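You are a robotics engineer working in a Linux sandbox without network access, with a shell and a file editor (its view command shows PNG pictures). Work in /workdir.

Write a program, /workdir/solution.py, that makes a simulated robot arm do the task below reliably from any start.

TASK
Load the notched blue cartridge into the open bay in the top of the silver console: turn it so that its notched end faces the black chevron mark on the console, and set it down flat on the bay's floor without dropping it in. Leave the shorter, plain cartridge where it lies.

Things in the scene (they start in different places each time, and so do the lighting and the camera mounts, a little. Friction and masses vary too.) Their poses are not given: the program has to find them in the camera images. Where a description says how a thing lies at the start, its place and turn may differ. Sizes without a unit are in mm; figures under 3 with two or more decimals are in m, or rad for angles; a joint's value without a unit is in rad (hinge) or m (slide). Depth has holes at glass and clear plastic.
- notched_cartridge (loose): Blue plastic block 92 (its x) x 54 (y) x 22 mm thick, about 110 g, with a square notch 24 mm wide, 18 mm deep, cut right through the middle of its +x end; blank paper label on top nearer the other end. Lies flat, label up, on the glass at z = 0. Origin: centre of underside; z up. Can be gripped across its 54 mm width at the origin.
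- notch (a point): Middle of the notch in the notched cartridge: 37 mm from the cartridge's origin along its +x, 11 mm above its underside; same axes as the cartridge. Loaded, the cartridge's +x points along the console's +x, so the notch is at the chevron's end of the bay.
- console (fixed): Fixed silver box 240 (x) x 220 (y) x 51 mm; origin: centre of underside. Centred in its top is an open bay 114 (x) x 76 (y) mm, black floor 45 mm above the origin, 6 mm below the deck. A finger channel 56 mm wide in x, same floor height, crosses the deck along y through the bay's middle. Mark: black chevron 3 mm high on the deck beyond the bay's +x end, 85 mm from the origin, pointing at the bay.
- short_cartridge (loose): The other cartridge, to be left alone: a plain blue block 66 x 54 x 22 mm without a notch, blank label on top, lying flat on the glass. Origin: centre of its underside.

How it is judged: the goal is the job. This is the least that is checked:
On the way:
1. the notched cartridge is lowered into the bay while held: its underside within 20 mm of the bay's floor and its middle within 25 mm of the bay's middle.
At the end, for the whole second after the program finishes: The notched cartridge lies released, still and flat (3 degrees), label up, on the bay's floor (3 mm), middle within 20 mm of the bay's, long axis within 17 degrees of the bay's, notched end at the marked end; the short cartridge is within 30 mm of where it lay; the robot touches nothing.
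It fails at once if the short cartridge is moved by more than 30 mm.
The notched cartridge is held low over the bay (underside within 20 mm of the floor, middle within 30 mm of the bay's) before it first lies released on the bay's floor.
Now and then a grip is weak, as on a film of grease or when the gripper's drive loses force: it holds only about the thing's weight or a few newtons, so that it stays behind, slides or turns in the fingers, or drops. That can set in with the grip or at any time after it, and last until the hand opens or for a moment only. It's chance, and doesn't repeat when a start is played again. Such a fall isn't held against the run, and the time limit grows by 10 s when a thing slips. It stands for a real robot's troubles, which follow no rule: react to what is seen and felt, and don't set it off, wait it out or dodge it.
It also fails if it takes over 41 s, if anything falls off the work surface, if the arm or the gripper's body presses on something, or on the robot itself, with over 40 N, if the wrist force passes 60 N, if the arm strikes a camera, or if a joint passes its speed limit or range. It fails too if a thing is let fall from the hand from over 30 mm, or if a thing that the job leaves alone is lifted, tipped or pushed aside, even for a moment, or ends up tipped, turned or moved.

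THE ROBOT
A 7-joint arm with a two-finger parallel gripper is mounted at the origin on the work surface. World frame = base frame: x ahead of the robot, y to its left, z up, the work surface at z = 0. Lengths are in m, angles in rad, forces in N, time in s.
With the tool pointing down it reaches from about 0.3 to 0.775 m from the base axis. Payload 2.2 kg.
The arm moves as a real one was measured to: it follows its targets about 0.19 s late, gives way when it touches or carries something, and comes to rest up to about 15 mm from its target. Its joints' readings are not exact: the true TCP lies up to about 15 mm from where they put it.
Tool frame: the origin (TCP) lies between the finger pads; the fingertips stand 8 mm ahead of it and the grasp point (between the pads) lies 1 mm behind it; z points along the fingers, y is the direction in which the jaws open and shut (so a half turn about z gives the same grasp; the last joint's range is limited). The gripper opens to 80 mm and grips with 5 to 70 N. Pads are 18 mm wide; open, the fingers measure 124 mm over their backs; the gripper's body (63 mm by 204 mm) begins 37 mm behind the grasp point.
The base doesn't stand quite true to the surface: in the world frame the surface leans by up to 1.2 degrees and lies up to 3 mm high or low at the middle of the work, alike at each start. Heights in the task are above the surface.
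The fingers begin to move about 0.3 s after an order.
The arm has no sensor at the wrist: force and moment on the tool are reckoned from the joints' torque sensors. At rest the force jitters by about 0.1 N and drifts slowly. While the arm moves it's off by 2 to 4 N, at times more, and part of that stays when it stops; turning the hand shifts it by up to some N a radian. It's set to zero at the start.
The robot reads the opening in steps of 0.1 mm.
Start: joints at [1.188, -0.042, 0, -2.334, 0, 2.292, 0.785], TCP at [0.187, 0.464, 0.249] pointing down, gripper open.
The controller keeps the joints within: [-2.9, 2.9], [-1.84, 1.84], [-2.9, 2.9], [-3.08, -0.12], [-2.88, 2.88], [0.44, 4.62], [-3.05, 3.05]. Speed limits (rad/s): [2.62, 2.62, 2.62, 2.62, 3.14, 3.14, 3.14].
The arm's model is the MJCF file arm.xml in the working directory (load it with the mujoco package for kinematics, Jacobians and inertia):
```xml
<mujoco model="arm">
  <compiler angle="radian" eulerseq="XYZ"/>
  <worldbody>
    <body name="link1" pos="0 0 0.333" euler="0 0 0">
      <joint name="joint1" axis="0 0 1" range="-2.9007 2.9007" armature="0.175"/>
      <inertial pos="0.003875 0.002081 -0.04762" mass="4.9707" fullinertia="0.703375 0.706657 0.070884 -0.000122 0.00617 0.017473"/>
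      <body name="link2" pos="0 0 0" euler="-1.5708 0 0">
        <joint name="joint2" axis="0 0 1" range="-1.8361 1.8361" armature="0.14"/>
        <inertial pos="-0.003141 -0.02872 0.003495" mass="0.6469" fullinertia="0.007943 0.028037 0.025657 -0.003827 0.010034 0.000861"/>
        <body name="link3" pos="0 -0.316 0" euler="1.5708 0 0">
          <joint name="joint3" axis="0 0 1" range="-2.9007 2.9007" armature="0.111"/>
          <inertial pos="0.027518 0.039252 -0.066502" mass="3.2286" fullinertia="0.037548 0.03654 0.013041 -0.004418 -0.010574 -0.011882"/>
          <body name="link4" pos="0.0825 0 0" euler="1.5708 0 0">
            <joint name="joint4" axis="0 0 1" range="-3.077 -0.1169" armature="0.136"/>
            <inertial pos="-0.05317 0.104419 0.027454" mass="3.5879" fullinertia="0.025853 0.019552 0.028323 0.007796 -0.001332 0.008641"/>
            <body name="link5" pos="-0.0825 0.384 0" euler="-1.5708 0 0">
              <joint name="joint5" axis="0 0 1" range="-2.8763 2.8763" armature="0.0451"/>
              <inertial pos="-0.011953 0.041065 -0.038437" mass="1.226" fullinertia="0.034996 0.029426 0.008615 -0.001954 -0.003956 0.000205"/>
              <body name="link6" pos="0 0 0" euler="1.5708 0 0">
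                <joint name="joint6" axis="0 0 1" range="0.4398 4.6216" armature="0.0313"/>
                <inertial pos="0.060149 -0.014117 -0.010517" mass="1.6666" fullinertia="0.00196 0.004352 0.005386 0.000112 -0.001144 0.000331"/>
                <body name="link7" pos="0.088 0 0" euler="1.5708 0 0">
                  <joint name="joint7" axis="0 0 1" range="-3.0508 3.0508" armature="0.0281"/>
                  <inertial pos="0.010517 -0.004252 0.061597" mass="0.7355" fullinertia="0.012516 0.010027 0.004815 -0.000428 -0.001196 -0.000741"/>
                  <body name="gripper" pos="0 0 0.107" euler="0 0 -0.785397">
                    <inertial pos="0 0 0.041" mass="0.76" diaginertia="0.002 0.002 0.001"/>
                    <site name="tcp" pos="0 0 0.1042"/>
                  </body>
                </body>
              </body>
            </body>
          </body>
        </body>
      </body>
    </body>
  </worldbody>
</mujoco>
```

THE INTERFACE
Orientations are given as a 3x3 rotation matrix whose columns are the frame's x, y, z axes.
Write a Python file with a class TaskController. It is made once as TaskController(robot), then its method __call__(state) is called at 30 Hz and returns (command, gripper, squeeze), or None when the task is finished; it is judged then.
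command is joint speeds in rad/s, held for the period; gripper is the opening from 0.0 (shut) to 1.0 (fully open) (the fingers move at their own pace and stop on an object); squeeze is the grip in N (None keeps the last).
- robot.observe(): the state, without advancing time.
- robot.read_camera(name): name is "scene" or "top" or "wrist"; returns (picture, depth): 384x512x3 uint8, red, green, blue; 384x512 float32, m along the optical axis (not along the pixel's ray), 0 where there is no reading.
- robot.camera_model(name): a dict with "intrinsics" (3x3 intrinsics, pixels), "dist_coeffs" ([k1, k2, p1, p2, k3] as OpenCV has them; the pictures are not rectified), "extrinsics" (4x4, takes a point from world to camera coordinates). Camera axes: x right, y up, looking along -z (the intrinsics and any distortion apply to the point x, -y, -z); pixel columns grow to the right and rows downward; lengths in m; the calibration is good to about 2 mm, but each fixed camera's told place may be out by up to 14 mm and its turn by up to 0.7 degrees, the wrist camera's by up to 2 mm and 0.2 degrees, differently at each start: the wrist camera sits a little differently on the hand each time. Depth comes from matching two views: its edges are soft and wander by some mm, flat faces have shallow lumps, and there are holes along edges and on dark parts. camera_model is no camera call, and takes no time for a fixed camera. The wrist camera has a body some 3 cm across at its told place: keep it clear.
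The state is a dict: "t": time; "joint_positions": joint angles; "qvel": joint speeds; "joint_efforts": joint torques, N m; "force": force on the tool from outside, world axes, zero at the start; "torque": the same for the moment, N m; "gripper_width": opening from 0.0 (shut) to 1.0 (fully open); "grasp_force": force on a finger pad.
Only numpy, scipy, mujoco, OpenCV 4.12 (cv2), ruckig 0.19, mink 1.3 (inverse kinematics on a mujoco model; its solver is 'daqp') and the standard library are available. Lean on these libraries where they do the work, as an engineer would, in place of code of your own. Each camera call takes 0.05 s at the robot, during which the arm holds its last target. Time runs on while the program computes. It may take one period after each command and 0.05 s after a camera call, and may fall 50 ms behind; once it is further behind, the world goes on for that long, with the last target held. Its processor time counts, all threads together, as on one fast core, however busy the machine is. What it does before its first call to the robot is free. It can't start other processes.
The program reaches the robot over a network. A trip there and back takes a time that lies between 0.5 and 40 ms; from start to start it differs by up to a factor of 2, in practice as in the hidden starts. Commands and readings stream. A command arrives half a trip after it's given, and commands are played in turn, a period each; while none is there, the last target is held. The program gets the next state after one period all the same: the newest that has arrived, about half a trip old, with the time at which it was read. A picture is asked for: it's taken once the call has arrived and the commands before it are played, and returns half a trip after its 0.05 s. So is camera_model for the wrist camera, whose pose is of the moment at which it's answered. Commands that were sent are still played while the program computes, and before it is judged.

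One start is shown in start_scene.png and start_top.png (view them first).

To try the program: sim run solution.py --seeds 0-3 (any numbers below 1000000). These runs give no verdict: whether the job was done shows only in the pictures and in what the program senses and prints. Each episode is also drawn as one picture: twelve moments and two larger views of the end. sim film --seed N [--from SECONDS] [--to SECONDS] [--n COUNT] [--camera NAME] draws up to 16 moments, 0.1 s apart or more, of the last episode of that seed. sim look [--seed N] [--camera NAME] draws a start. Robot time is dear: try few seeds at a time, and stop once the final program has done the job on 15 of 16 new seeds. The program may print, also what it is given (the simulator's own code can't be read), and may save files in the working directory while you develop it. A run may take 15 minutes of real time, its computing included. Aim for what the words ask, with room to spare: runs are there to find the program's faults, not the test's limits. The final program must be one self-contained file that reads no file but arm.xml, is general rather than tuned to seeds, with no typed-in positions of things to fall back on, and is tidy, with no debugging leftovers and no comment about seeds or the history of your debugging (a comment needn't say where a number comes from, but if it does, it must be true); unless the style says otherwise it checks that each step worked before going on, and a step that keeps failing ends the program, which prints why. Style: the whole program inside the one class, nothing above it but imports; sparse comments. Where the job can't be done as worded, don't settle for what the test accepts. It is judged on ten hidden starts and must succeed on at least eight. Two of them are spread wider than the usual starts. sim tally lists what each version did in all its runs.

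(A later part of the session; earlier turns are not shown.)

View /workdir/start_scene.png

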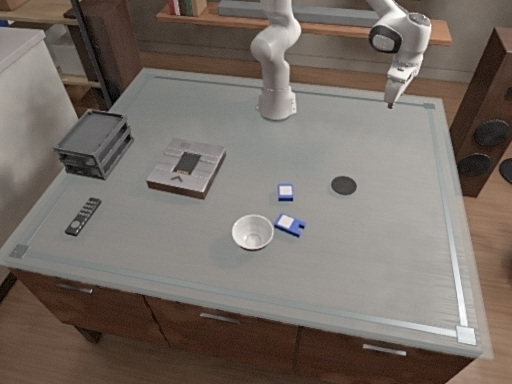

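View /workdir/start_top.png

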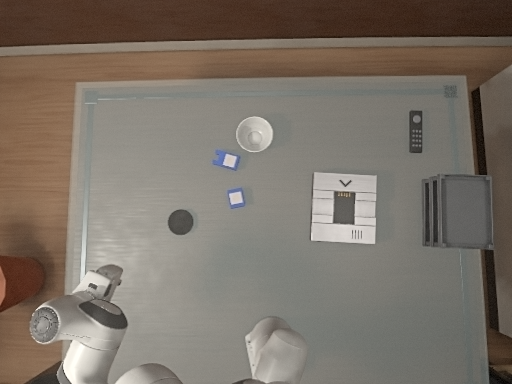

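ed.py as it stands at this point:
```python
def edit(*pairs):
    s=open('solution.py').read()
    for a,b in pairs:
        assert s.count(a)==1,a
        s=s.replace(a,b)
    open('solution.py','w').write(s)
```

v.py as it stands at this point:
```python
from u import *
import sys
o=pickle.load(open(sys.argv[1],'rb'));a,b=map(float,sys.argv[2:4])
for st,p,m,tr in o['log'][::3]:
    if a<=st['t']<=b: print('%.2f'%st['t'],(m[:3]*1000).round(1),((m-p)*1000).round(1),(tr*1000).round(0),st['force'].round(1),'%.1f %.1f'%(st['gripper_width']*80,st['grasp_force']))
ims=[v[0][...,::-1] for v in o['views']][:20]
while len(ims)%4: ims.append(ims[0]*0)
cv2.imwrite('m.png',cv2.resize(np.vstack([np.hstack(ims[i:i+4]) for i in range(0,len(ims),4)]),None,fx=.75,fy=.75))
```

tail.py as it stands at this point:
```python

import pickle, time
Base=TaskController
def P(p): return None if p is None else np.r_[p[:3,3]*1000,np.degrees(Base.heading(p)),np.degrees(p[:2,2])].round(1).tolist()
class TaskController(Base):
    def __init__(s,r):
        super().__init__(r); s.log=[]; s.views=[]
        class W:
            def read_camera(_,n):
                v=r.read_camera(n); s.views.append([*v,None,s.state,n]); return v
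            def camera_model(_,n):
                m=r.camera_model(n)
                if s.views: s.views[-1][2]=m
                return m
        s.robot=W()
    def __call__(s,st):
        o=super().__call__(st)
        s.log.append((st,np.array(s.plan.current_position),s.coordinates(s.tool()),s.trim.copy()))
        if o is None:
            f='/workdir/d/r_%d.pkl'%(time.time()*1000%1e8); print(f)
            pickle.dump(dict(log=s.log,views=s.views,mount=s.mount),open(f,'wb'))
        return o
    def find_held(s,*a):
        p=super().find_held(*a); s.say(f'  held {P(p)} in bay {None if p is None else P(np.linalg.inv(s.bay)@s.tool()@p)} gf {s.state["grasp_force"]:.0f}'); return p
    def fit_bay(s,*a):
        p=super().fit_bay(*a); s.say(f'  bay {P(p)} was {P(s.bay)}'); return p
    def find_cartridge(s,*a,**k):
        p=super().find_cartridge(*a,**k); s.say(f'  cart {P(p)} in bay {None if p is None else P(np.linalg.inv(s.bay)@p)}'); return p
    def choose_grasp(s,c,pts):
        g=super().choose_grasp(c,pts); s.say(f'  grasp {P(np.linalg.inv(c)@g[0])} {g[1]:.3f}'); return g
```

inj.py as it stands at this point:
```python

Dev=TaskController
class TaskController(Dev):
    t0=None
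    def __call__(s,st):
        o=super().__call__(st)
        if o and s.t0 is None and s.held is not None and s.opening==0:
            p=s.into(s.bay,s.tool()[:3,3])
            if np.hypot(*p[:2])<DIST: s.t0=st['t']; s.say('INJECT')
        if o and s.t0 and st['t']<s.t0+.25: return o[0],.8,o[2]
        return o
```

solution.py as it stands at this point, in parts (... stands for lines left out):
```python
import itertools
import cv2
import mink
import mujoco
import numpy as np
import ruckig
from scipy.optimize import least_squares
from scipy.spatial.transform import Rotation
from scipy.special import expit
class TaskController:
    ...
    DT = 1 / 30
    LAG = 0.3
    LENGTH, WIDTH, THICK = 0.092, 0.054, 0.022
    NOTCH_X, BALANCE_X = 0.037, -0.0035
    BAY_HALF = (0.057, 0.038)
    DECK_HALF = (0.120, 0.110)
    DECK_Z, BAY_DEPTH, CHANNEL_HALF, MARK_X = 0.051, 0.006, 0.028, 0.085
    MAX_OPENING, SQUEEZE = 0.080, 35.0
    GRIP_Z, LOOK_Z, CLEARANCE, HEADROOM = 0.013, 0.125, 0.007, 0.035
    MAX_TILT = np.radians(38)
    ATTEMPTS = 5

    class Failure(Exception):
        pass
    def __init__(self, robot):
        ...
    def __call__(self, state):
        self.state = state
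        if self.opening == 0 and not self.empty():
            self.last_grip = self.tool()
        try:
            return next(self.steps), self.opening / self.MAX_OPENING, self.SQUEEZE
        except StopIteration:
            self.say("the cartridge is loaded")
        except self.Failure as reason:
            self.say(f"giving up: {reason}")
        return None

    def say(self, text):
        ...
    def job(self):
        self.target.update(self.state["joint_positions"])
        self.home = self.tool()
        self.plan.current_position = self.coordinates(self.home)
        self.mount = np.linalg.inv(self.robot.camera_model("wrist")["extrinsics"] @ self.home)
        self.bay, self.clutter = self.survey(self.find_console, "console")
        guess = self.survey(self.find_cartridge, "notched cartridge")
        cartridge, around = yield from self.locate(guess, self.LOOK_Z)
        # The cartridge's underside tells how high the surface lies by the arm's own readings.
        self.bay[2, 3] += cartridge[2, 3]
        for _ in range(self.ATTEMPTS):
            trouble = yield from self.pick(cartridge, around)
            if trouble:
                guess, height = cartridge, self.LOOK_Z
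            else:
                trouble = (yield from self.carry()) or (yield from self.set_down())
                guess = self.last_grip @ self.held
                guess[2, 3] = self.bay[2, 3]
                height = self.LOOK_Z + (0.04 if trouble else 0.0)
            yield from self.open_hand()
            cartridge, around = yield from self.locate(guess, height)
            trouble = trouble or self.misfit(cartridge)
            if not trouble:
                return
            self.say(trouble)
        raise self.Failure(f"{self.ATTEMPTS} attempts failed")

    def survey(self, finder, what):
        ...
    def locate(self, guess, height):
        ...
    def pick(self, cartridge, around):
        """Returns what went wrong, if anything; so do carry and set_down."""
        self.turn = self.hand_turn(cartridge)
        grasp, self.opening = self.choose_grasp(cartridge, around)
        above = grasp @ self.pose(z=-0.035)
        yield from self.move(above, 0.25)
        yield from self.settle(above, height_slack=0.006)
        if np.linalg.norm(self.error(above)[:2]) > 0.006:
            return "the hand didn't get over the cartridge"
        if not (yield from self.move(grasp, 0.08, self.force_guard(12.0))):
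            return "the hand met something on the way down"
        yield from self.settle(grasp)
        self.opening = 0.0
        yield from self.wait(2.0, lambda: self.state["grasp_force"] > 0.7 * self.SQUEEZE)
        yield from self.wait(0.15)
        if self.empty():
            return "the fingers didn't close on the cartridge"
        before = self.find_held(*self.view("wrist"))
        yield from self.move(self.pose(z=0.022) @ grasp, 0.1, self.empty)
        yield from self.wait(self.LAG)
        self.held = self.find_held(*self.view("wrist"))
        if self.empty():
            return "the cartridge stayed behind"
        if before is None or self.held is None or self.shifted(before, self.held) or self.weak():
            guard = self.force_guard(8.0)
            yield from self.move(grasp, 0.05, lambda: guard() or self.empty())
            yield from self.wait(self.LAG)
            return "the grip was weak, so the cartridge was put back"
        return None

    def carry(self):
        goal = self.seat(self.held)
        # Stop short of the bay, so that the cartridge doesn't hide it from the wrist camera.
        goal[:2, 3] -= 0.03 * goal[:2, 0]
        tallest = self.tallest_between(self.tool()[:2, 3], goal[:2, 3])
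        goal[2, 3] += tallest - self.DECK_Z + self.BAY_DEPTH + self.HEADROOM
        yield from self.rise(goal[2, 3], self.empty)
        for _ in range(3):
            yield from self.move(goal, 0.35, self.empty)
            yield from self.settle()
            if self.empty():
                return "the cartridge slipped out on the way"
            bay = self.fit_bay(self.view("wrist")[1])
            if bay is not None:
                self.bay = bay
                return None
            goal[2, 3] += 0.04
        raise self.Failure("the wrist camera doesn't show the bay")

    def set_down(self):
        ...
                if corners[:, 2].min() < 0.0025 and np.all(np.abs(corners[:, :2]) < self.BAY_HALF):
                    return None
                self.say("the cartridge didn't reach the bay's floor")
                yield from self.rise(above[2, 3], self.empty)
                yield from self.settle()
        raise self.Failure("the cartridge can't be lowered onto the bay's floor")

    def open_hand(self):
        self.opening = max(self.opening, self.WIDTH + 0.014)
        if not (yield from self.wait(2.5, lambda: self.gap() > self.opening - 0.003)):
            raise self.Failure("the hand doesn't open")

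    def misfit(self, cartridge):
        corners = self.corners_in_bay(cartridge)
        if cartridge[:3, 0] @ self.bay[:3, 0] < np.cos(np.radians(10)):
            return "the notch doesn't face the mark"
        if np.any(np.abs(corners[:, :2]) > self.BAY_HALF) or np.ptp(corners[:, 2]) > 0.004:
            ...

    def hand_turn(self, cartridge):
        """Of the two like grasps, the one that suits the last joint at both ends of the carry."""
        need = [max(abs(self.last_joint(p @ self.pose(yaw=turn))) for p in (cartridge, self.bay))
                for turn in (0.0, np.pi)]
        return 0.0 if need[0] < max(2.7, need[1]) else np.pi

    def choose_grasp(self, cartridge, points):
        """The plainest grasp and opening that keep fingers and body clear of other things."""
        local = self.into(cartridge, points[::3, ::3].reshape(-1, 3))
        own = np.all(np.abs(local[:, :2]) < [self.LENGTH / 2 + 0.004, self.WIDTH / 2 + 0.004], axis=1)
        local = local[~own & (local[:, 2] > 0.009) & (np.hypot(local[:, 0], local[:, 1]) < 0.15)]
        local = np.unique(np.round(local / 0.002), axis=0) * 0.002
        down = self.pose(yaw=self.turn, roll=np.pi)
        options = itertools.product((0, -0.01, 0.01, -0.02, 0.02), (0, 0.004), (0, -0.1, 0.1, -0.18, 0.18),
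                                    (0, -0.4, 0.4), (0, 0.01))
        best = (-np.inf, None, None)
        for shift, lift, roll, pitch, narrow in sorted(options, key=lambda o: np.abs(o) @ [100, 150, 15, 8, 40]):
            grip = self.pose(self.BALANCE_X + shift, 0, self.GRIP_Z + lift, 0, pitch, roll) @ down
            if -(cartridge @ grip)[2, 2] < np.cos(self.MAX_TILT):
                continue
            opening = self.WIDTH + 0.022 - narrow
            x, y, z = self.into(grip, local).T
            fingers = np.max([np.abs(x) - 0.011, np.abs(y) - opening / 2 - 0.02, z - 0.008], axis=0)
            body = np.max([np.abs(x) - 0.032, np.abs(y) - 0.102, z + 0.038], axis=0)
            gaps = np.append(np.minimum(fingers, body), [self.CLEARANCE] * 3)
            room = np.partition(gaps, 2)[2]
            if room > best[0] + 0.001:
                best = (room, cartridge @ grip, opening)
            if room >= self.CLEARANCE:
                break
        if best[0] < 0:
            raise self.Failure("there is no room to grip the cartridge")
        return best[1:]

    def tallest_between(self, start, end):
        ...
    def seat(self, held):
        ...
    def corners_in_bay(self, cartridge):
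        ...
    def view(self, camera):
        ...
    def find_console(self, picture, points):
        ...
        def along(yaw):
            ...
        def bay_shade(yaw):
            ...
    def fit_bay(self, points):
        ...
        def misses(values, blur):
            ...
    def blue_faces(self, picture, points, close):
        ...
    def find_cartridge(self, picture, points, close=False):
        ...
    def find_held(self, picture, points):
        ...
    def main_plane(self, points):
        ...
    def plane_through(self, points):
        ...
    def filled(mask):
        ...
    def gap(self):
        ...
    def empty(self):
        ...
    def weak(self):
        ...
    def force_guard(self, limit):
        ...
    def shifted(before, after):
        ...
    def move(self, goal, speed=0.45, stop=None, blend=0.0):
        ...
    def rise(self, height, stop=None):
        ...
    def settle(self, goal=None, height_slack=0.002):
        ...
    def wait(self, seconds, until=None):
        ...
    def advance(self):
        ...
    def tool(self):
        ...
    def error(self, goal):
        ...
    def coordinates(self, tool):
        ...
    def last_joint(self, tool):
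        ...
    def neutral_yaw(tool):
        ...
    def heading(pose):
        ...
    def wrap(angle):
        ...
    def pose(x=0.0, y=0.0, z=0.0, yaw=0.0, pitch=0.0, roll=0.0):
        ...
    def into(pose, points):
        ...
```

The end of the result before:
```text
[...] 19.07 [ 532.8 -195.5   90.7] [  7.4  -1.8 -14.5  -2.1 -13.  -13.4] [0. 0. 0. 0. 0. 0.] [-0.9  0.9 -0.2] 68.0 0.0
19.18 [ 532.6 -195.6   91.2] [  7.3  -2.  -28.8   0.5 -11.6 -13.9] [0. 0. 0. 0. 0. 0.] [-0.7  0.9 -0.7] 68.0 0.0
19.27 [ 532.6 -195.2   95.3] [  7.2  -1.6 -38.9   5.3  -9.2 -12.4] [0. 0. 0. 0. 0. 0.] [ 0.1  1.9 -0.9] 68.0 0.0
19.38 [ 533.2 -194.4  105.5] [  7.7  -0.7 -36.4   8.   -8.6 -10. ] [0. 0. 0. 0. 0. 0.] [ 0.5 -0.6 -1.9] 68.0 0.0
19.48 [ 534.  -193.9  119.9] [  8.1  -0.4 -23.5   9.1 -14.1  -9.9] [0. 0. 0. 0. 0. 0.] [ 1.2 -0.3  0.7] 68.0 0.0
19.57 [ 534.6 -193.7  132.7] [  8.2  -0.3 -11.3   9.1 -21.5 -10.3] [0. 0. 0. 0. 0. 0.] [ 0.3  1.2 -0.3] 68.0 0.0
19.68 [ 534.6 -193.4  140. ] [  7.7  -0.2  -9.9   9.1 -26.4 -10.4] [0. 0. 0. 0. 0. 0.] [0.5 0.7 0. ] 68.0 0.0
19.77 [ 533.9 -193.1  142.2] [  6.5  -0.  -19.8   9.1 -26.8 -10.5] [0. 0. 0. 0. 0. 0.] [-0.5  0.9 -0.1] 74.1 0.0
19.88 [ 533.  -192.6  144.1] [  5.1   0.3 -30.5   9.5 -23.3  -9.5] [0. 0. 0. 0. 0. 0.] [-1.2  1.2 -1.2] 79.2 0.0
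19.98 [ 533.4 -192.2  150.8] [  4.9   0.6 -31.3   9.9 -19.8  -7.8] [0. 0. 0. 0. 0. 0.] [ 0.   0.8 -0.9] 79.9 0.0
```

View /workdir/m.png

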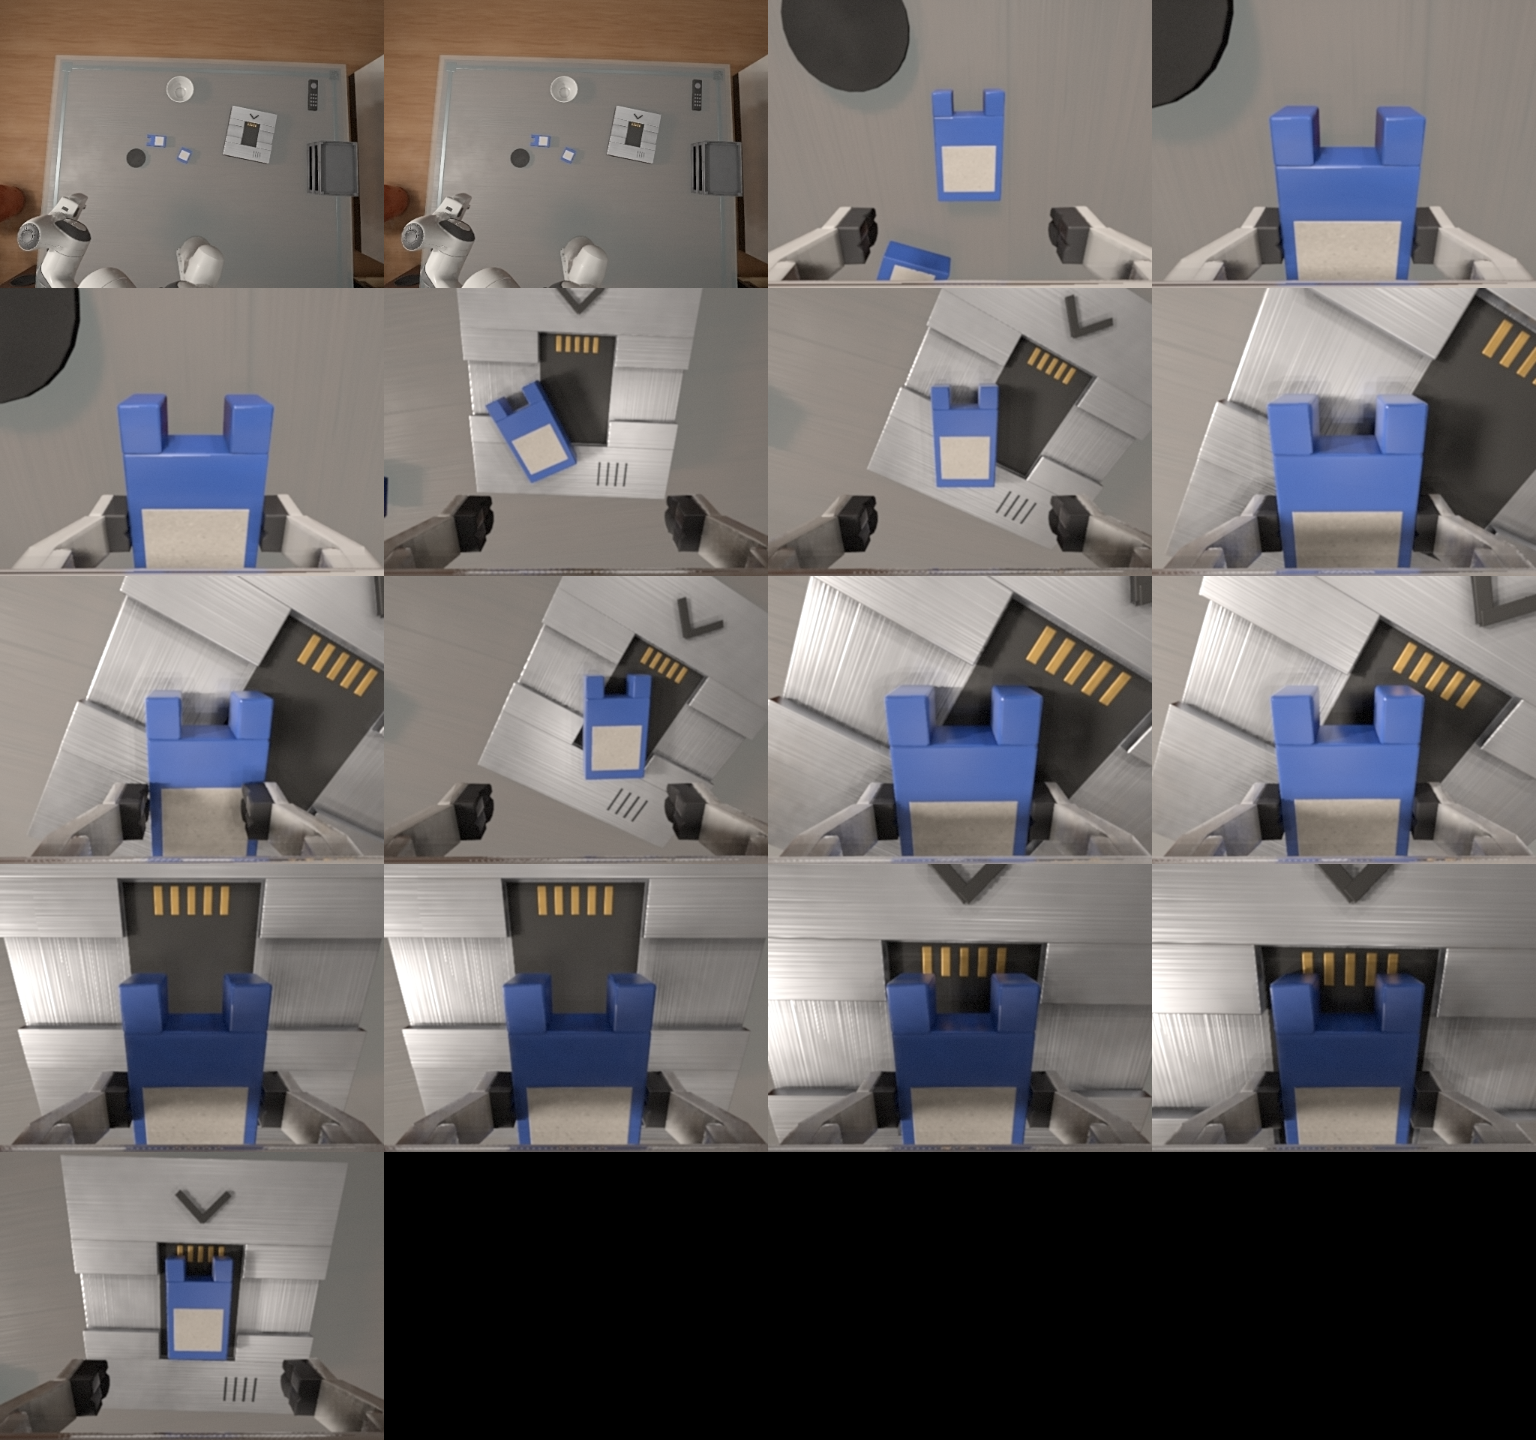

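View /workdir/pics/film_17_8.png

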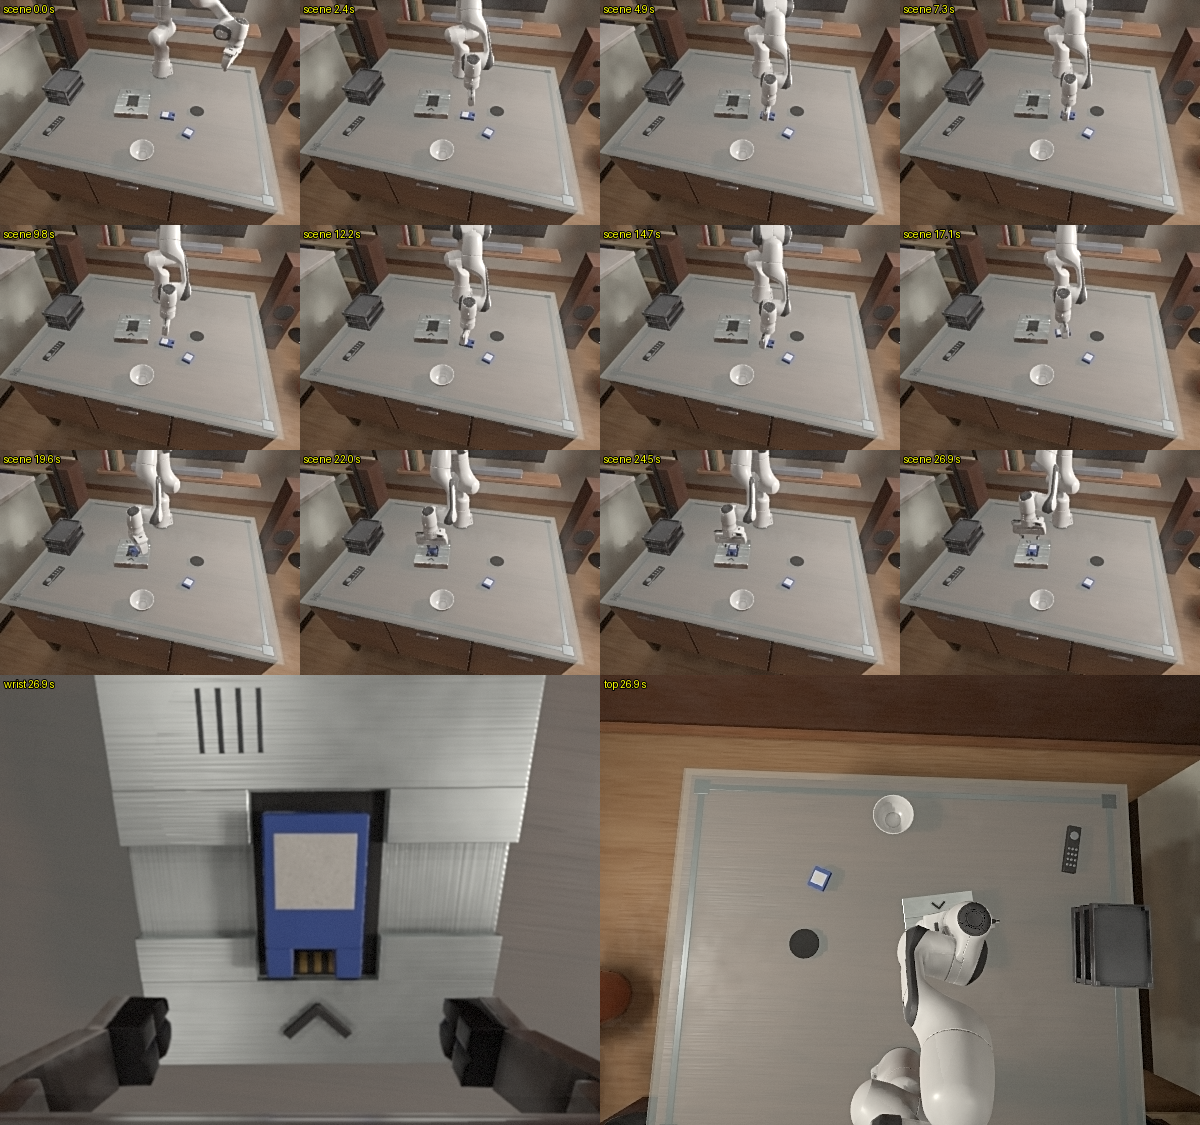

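```bash
cd /workdir; python - <<'E'
from ed import edit
s=open('solution.py').read()
edit(
("MAX_OPENING, SQUEEZE = 0.080, 35.0","MAX_OPENING, GRIP_OPENING, SQUEEZE = 0.080, 0.040, 35.0"),
("self.opening == 0 and","self.opening == self.GRIP_OPENING and"),
("self.opening = 0.0\n","self.opening = self.GRIP_OPENING\n"),
(s[s.index("        yield from self.move(self.pose(z=0.022)"):s.index("    def carry(")],
'''        if before is not None and (yield from self.move(self.pose(z=0.026) @ grasp, 0.1, self.weak)):
            yield from self.wait(self.LAG)
            self.held = self.find_held(*self.view("wrist"))
            if self.held is not None and not self.shifted(before, self.held) and not self.weak():
                return None
        guard = self.force_guard(8.0)
        yield from self.move(grasp, 0.05, lambda: guard() or self.empty())
        yield from self.wait(self.LAG)
        return "the cartridge stayed behind" if self.empty() else "the grip was weak, so the cartridge was put back"

'''),
('''    def open_hand(self):
''','''    def open_hand(self):
        # Empty fingers could drag the cartridge beneath them; they open once the hand has risen.
        if self.empty() and self.weak():
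            return
'''),
('''            if not trouble:
                return
''','''            if not trouble:
                off = np.linalg.norm(self.into(self.bay, cartridge[:3, 3]))
                self.say(f"the cartridge is loaded, {1000 * off:.0f} mm from the bay's middle")
                return
'''),
('''            self.say("the cartridge is loaded")
''','''            pass
'''),
)
E
cat solution.py tail.py > dev.py
cat dev.py - > devE.py <<'E'

Dev=TaskController
class TaskController(Dev):
    t0=None;t1=None
    def __call__(s,st):
        if s.t0 is None and st['grasp_force']>30: s.t0=st['t']
        o=super().__call__(st)
        if o and s.t0 and s.t0+.1<st['t']<s.t0+1.1 and s.opening<.05: return o[0],.69,o[2]
        if o and s.t1 is None and s.held is not None and s.opening<.05 and np.hypot(*s.into(s.bay,s.tool()[:3,3])[:2])<.30: s.t1=st['t']
        if o and s.t1 and st['t']<s.t1+.25: return o[0],.8,o[2]
        return o
E
sim run devE.py --seeds 10 | cut -c1-150;  sim run devE.py --seeds 4 | cut -c1-150
```

```text
seed 10: ran (25.66 s, 0.11 s of it while the program computed)
  peaks (forces smoothed over 0.04 s; joint_speed as a share of its limit): {'wrist_N': 8.11, 'joint_speed': 0.55}
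  printed:
    0.0 s:   cart [517.4, 213.0, -9.7, 87.1, 0.0, 0.0] in bay [-115.4, 438.0, -54.7, 97.1, 0.0, 0.0]
    1.8 s:   cart [520.7, 212.4, 5.2, 88.0, -0.9, 0.3] in bay [-112.1, 437.9, -39.8, 98.0, -0.9, 0.2]
    1.8 s:   grasp [-3.5, -0.0, 13.0, 0.0, -0.0, -0.0] 0.076
    4.9 s:   held [4.7, -1.5, 15.2, 0.0, -0.5, -0.2] in bay [-114.5, 437.6, -45.2, 97.7, -0.9, 0.5] gf 35
    8.6 s:   cart [520.3, 211.9, 4.9, 87.5, -0.9, 0.4] in bay [-112.4, 437.3, -45.3, 97.5, -1.0, 0.2]
    8.6 s: the grip was weak, so the cartridge was put back
    8.6 s:   grasp [-3.5, 0.0, 13.0, -0.0, 0.0, -0.0] 0.076
    11.8 s:   held [5.9, -1.1, 14.8, 0.0, -0.6, -0.2] in bay [-114.6, 438.1, -45.1, 98.4, -0.9, 0.5] gf 35
    14.6 s:   cart [518.2, 212.0, 4.9, 88.4, -0.9, 0.4] in bay [-114.5, 437.1, -45.3, 98.4, -1.0, 0.2]
    14.6 s: the grip was weak, so the cartridge was put back
    14.6 s:   grasp [-3.5, -0.0, 13.0, 0.0, -0.0, -0.0] 0.076
    17.6 s:   held [6.1, -1.4, 14.9, 0.0, -0.3, -0.3] in bay [-117.1, 437.8, -45.1, 98.2, -0.9, 0.5] gf 35
    18.5 s:   held [5.5, -1.6, 16.8, 0.0, 1.7, 0.2] in bay [-109.6, 443.3, -29.9, 98.1, -1.9, 1.5] gf 35
    22.9 s:   cart [527.8, -86.1, 6.0, -20.4, -0.6, 0.5] in bay [-53.3, 145.2, -44.2, -10.4, -0.7, 0.4]
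    24.2 s:   cart [530.6, -84.0, 6.3, -20.7, -0.8, 0.3] in bay [-50.9, 147.7, -43.9, -10.7, -0.9, 0.1]
    24.2 s: the cartridge slipped out on the way
    24.2 s: giving up: there is no room to grip the cartridge
    /workdir/d/r_88692315.pkl
seed 10 drawn, picture: /workdir/pics/film_18_10.png
1 run
seed 4: ran (25.66 s, 0.06 s of it while the program computed)
  peaks (forces smoothed over 0.04 s; joint_speed as a share of its limit): {'wrist_N': 8.55, 'joint_speed': 0.39}
  printed:
    0.0 s:   cart [609.1, 196.8, -12.0, 55.6, 0.0, 0.0] in bay [-57.6, 527.5, -57.0, 69.6, 0.0, 0.0]
    2.0 s:   cart [622.9, 199.5, 6.6, 57.4, -0.9, 0.4] in bay [-44.9, 533.5, -38.4, 71.4, -0.9, 0.2]
    2.0 s:   grasp [-3.5, 0.0, 13.0, -0.0, 0.0, -0.0] 0.076
    5.8 s:   held [5.0, -0.4, 14.0, 0.0, -0.3, 0.2] in bay [-46.5, 534.0, -45.2, 71.0, -0.7, 0.5] gf 35
    9.5 s:   cart [625.7, 199.9, 6.5, 56.5, -0.9, 0.5] in bay [-42.3, 534.6, -45.1, 70.5, -1.0, 0.3]
    9.5 s: the grip was weak, so the cartridge was put back
    9.5 s:   grasp [-3.5, 0.0, 13.0, -0.0, -0.0, -0.0] 0.076
    13.4 s:   held [5.4, 0.0, 13.6, -0.0, -0.2, -0.3] in bay [-43.5, 535.5, -45.0, 71.0, -0.7, 0.5] gf 35
    14.2 s:   held [5.3, 0.0, 13.6, 0.0, -0.3, -0.2] in bay [-35.3, 541.3, -27.5, 70.9, -2.1, -0.5] gf 35
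    18.9 s:   cart None in bay None
    21.5 s:   cart None in bay None
    24.1 s:   cart None in bay None
    24.1 s:   cart None in bay None
    24.1 s:   cart None in bay None
    24.1 s: giving up: the fixed cameras don't show the notched cartridge lying label up
    /workdir/d/r_88706593.pkl
seed 4 drawn, picture: /workdir/pics/film_19_4.png
1 run
```

```bash
cd /workdir; python v.py d/r_88692315.pkl 11.5 13.2; python v.py d/r_88706593.pkl 0 0
```

View /workdir/m.png

View /workdir/pics/film_18_10.png

```text
11.57 [519.  207.4  20. ] [-0.9 -3.2  2.1 15.7 15.3  5.6] [0. 2. 0. 0. 0. 0.] [-1.1 -0.8  0.2] 63.7 0.0
11.67 [519.1 207.4  20. ] [-0.8 -3.1  2.1 15.6 15.   5.5] [0. 2. 0. 0. 0. 0.] [-1.6 -0.5  0.5] 53.9 0.7
11.77 [519.1 207.4  20. ] [-0.8 -3.2  2.1 15.4 14.9  5.6] [0. 2. 0. 0. 0. 0.] [-1.5 -0.7  0.6] 53.4 35.0
11.92 [519.2 207.4  20. ] [-0.8 -3.1  1.9 15.3 14.6  5.6] [0. 2. 0. 0. 0. 0.] [-1.7 -0.4  0.2] 53.6 6.2
12.02 [519.2 207.4  20. ] [-0.8 -3.1  1.7 15.2 14.5  5.7] [0. 2. 0. 0. 0. 0.] [-1.7 -0.3  0.5] 53.6 4.6
12.12 [519.2 207.4  20. ] [-0.8 -3.1  2.1 15.1 14.4  5.7] [0. 2. 0. 0. 0. 0.] [-1.6 -0.4  0.7] 53.6 4.6
12.22 [519.2 207.4  20. ] [-0.8 -3.1  2.1 15.1 14.2  5.8] [0. 2. 0. 0. 0. 0.] [-1.5 -0.6  0.6] 53.6 4.6
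12.32 [519.2 207.4  20. ] [-0.8 -3.1  2.1 14.9 14.   5.9] [0. 2. 0. 0. 0. 0.] [-1.6 -0.7  0.4] 53.6 4.6
12.42 [519.2 207.4  20. ] [-0.8 -3.1  2.1 14.8 13.8  6. ] [0. 2. 0. 0. 0. 0.] [-1.4 -0.9  0.7] 53.6 4.6
12.52 [519.2 207.4  20. ] [-0.8 -3.1  2.1 14.7 13.6  6.1] [0. 2. 0. 0. 0. 0.] [-1.5 -0.8  0.7] 53.6 4.6
12.62 [519.2 207.4  20. ] [-0.8 -3.1  2.1 14.6 13.4  6.2] [0. 2. 0. 0. 0. 0.] [-1.4 -0.8  0.5] 53.6 4.6
12.72 [519.2 207.4  19.9] [-0.8 -3.1  2.1 14.5 13.2  6.3] [0. 2. 0. 0. 0. 0.] [-1.4 -0.7  0.7] 53.6 4.6
12.82 [519.2 207.5  19.9] [-0.8 -3.1  2.  14.4 13.   6.4] [0. 2. 0. 0. 0. 0.] [-1.3 -0.7  0.3] 54.8 0.0
12.92 [519.1 207.6  19.9] [-0.8 -3.   2.  14.5 12.7  6.6] [0. 2. 0. 0. 0. 0.] [-1.2 -0.8  0.6] 62.9 0.0
13.02 [519.1 207.7  19.9] [-0.9 -2.9  1.  14.5 12.5  6.7] [0. 0. 0. 0. 0. 0.] [-1.3 -0.9  0.6] 67.3 0.0
13.12 [519.  207.7  19.9] [-0.9 -2.8 -5.9 14.5 12.3  6.8] [0. 0. 0. 0. 0. 0.] [-1.4 -0.6  0.6] 67.9 0.0
0.00 [187.  464.1 249.8] [-0.  0.  0.  0. -0.  0.] [0. 0. 0. 0. 0. 0.] [0. 0. 0.] 80.0 0.0
```

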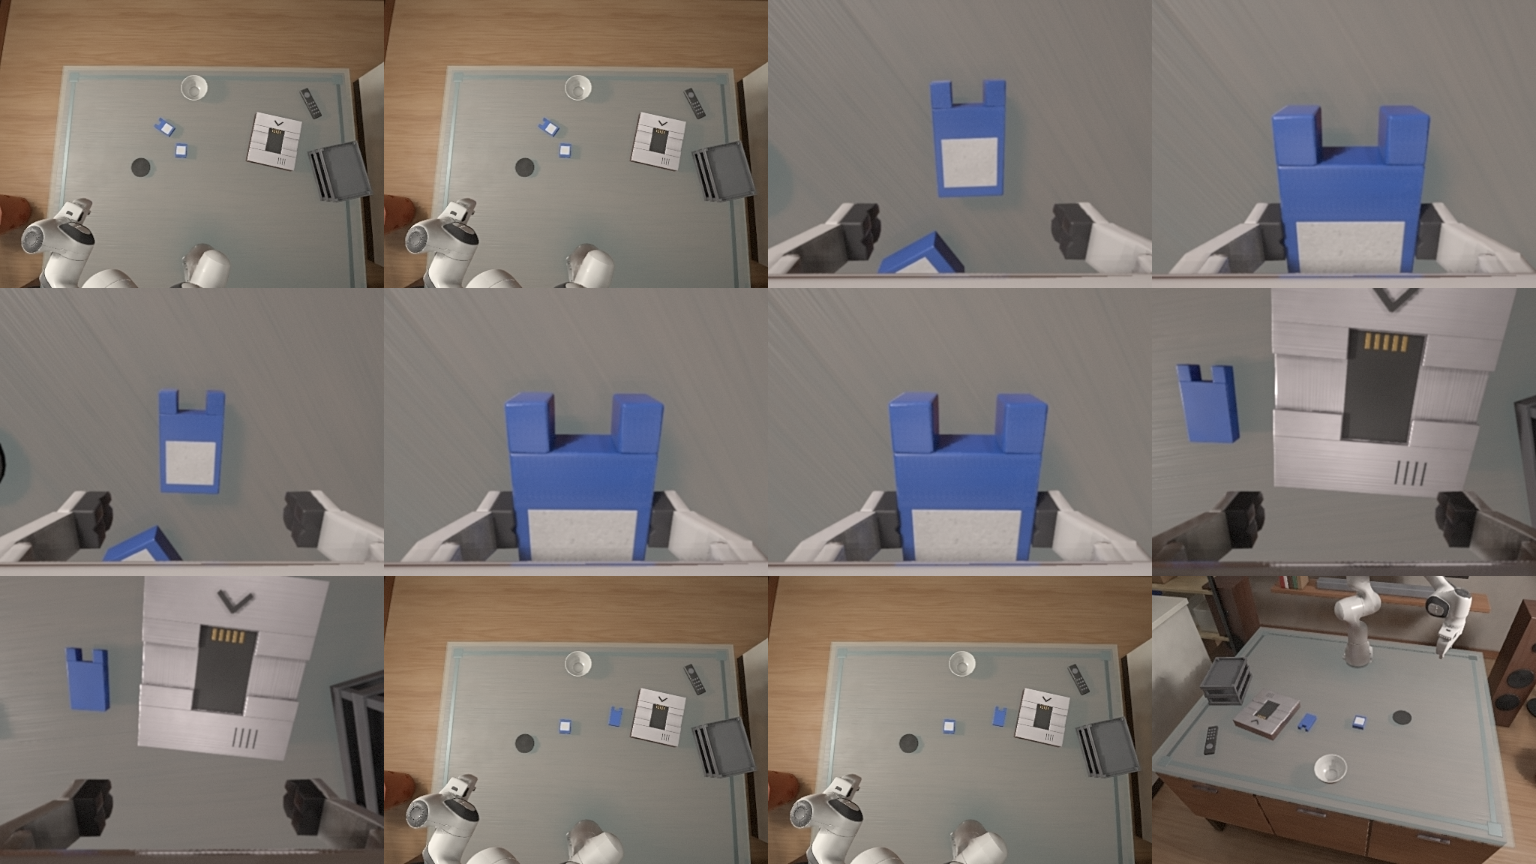

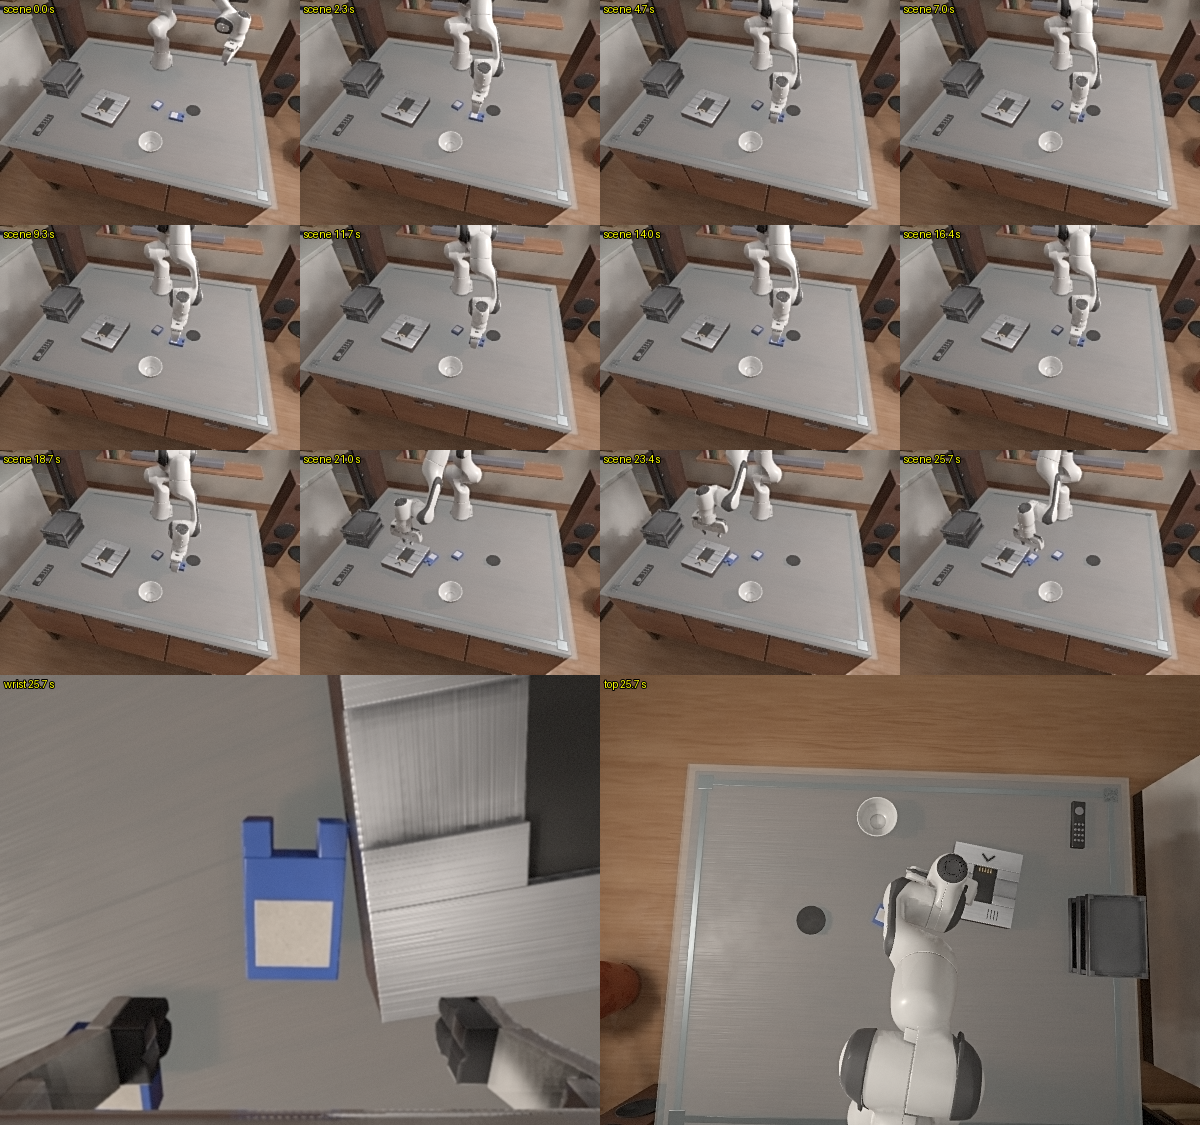

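```bash
cd /workdir; python - <<'E'
from ed import edit
s=open('solution.py').read()
edit(
('''        grasp, self.opening = self.choose_grasp(cartridge, around)
''','''        obstacles = self.obstacles_near(cartridge, around)
        room, grasp, self.opening = self.choose_grasp(cartridge, obstacles)
        if room < 0.001:
            yield from self.slide_clear(cartridge, obstacles)
            return "there was no room for the fingers, so the cartridge was slid aside"
'''),
('''    def carry(self):
''','''    def slide_clear(self, cartridge, obstacles):
        """Presses the shut fingertips on the cartridge and draws it towards open space."""
        if cartridge[2, 2] < np.cos(np.radians(10)):
            raise self.Failure("the cartridge leans where it can't be gripped")
        ways = [0.06 * np.array([np.cos(a), np.sin(a)]) for a in np.radians(np.arange(0, 360, 15))]
        way = max(ways, key=lambda w: np.linalg.norm(obstacles[:, :2] - w, axis=1).min())
        touch = self.pose(z=self.THICK + self.TIP, yaw=self.turn, roll=np.pi)
        self.opening = 0.0
        yield from self.move(self.pose(z=0.03) @ cartridge @ touch, 0.1)
        if not (yield from self.wait(1.5, lambda: self.gap() < 0.004)):
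            raise self.Failure("the hand doesn't shut")
        yield from self.settle()
        yield from self.move(self.pose(z=-0.007) @ cartridge @ touch, 0.05, self.force_guard(12.0))
        yield from self.wait(self.LAG)
        yield from self.move(self.pose(z=-0.007) @ cartridge @ self.pose(*way) @ touch, 0.08, self.force_guard(12.0))
        yield from self.wait(self.LAG)

    def carry(self):
'''),
("        if self.empty() and self.weak():\n","        if self.opening == 0 or (self.empty() and self.weak()):\n"),
('''    def choose_grasp(self, cartridge, points):
        """The plainest grasp and opening that keep fingers and body clear of other things."""
''','''    def obstacles_near(self, cartridge, points):
'''),
('''        local = np.unique(np.round(local / 0.002), axis=0) * 0.002
''','''        return np.unique(np.round(local / 0.002), axis=0) * 0.002

    def choose_grasp(self, cartridge, obstacles):
        """Room, tool pose and opening of the plainest grasp that keeps the hand clear of other things."""
'''),
("best = (-np.inf, None, None)","best = (-np.inf, None, self.MAX_OPENING)"),
("self.into(grip, local).T","self.into(grip, obstacles).T"),
("- 0.02, z - 0.008]","- 0.02, z - self.TIP]"),
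('''        if best[0] < 0:
            raise self.Failure("there is no room to grip the cartridge")
        return best[1:]''','''        return best'''),
("MAX_OPENING, GRIP_OPENING, SQUEEZE = 0.080, 0.040, 35.0","MAX_OPENING, GRIP_OPENING, TIP, SQUEEZE = 0.080, 0.040, 0.008, 35.0"),
)
s=open('solution.py').read().replace("self.pose(z=0.03) @ cartridge @ touch, 0.1)","self.pose(z=0.05) @ cartridge @ touch, 0.1)")
open('solution.py','w').write(s)
t=open('tail.py').read().replace("@g[0])} {g[1]:.3f}","@g[1])} {g[2]:.3f} room {g[0]:.4f}")
open('tail.py','w').write(t)
i=open('inj.py').read().replace("s.opening==0","s.opening==s.GRIP_OPENING");open('inj.py','w').write(i)
E
(cat solution.py tail.py inj.py; echo DIST=0.30) > devF.py; sim run devF.py --seeds 10 | cut -c1-150
```

```text
seed 10: ran (16.88 s, 0.06 s of it while the program computed)
  peaks (forces smoothed over 0.04 s; joint_speed as a share of its limit): {'wrist_N': 2.46, 'joint_speed': 0.55}
  printed:
    0.0 s:   cart [517.4, 213.0, -9.7, 87.1, 0.0, 0.0] in bay [-115.4, 438.0, -54.7, 97.1, 0.0, 0.0]
    1.8 s:   cart [520.7, 212.4, 5.2, 88.0, -0.9, 0.3] in bay [-112.1, 437.9, -39.8, 98.0, -0.9, 0.2]
    1.8 s:   grasp [-3.5, -0.0, 13.0, 0.0, -0.0, -0.0] 0.076 room 0.0070
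    4.9 s:   held [4.7, -1.5, 15.2, 0.0, -0.5, -0.2] in bay [-114.5, 437.6, -45.2, 97.7, -0.9, 0.5] gf 35
    5.8 s:   held [4.7, -1.5, 15.2, 0.0, -0.5, -0.2] in bay [-107.1, 444.5, -27.9, 97.7, -2.0, -0.7] gf 35
    7.3 s: INJECT
    10.3 s:   cart None in bay None
    12.9 s:   cart None in bay None
    15.4 s:   cart None in bay None
    15.4 s:   cart None in bay None
    15.4 s:   cart None in bay None
    15.4 s: giving up: the fixed cameras don't show the notched cartridge lying label up
    /workdir/d/r_15131804.pkl
seed 10 drawn, picture: /workdir/pics/film_20_10.png
1 run
```

View /workdir/pics/film_20_10.png

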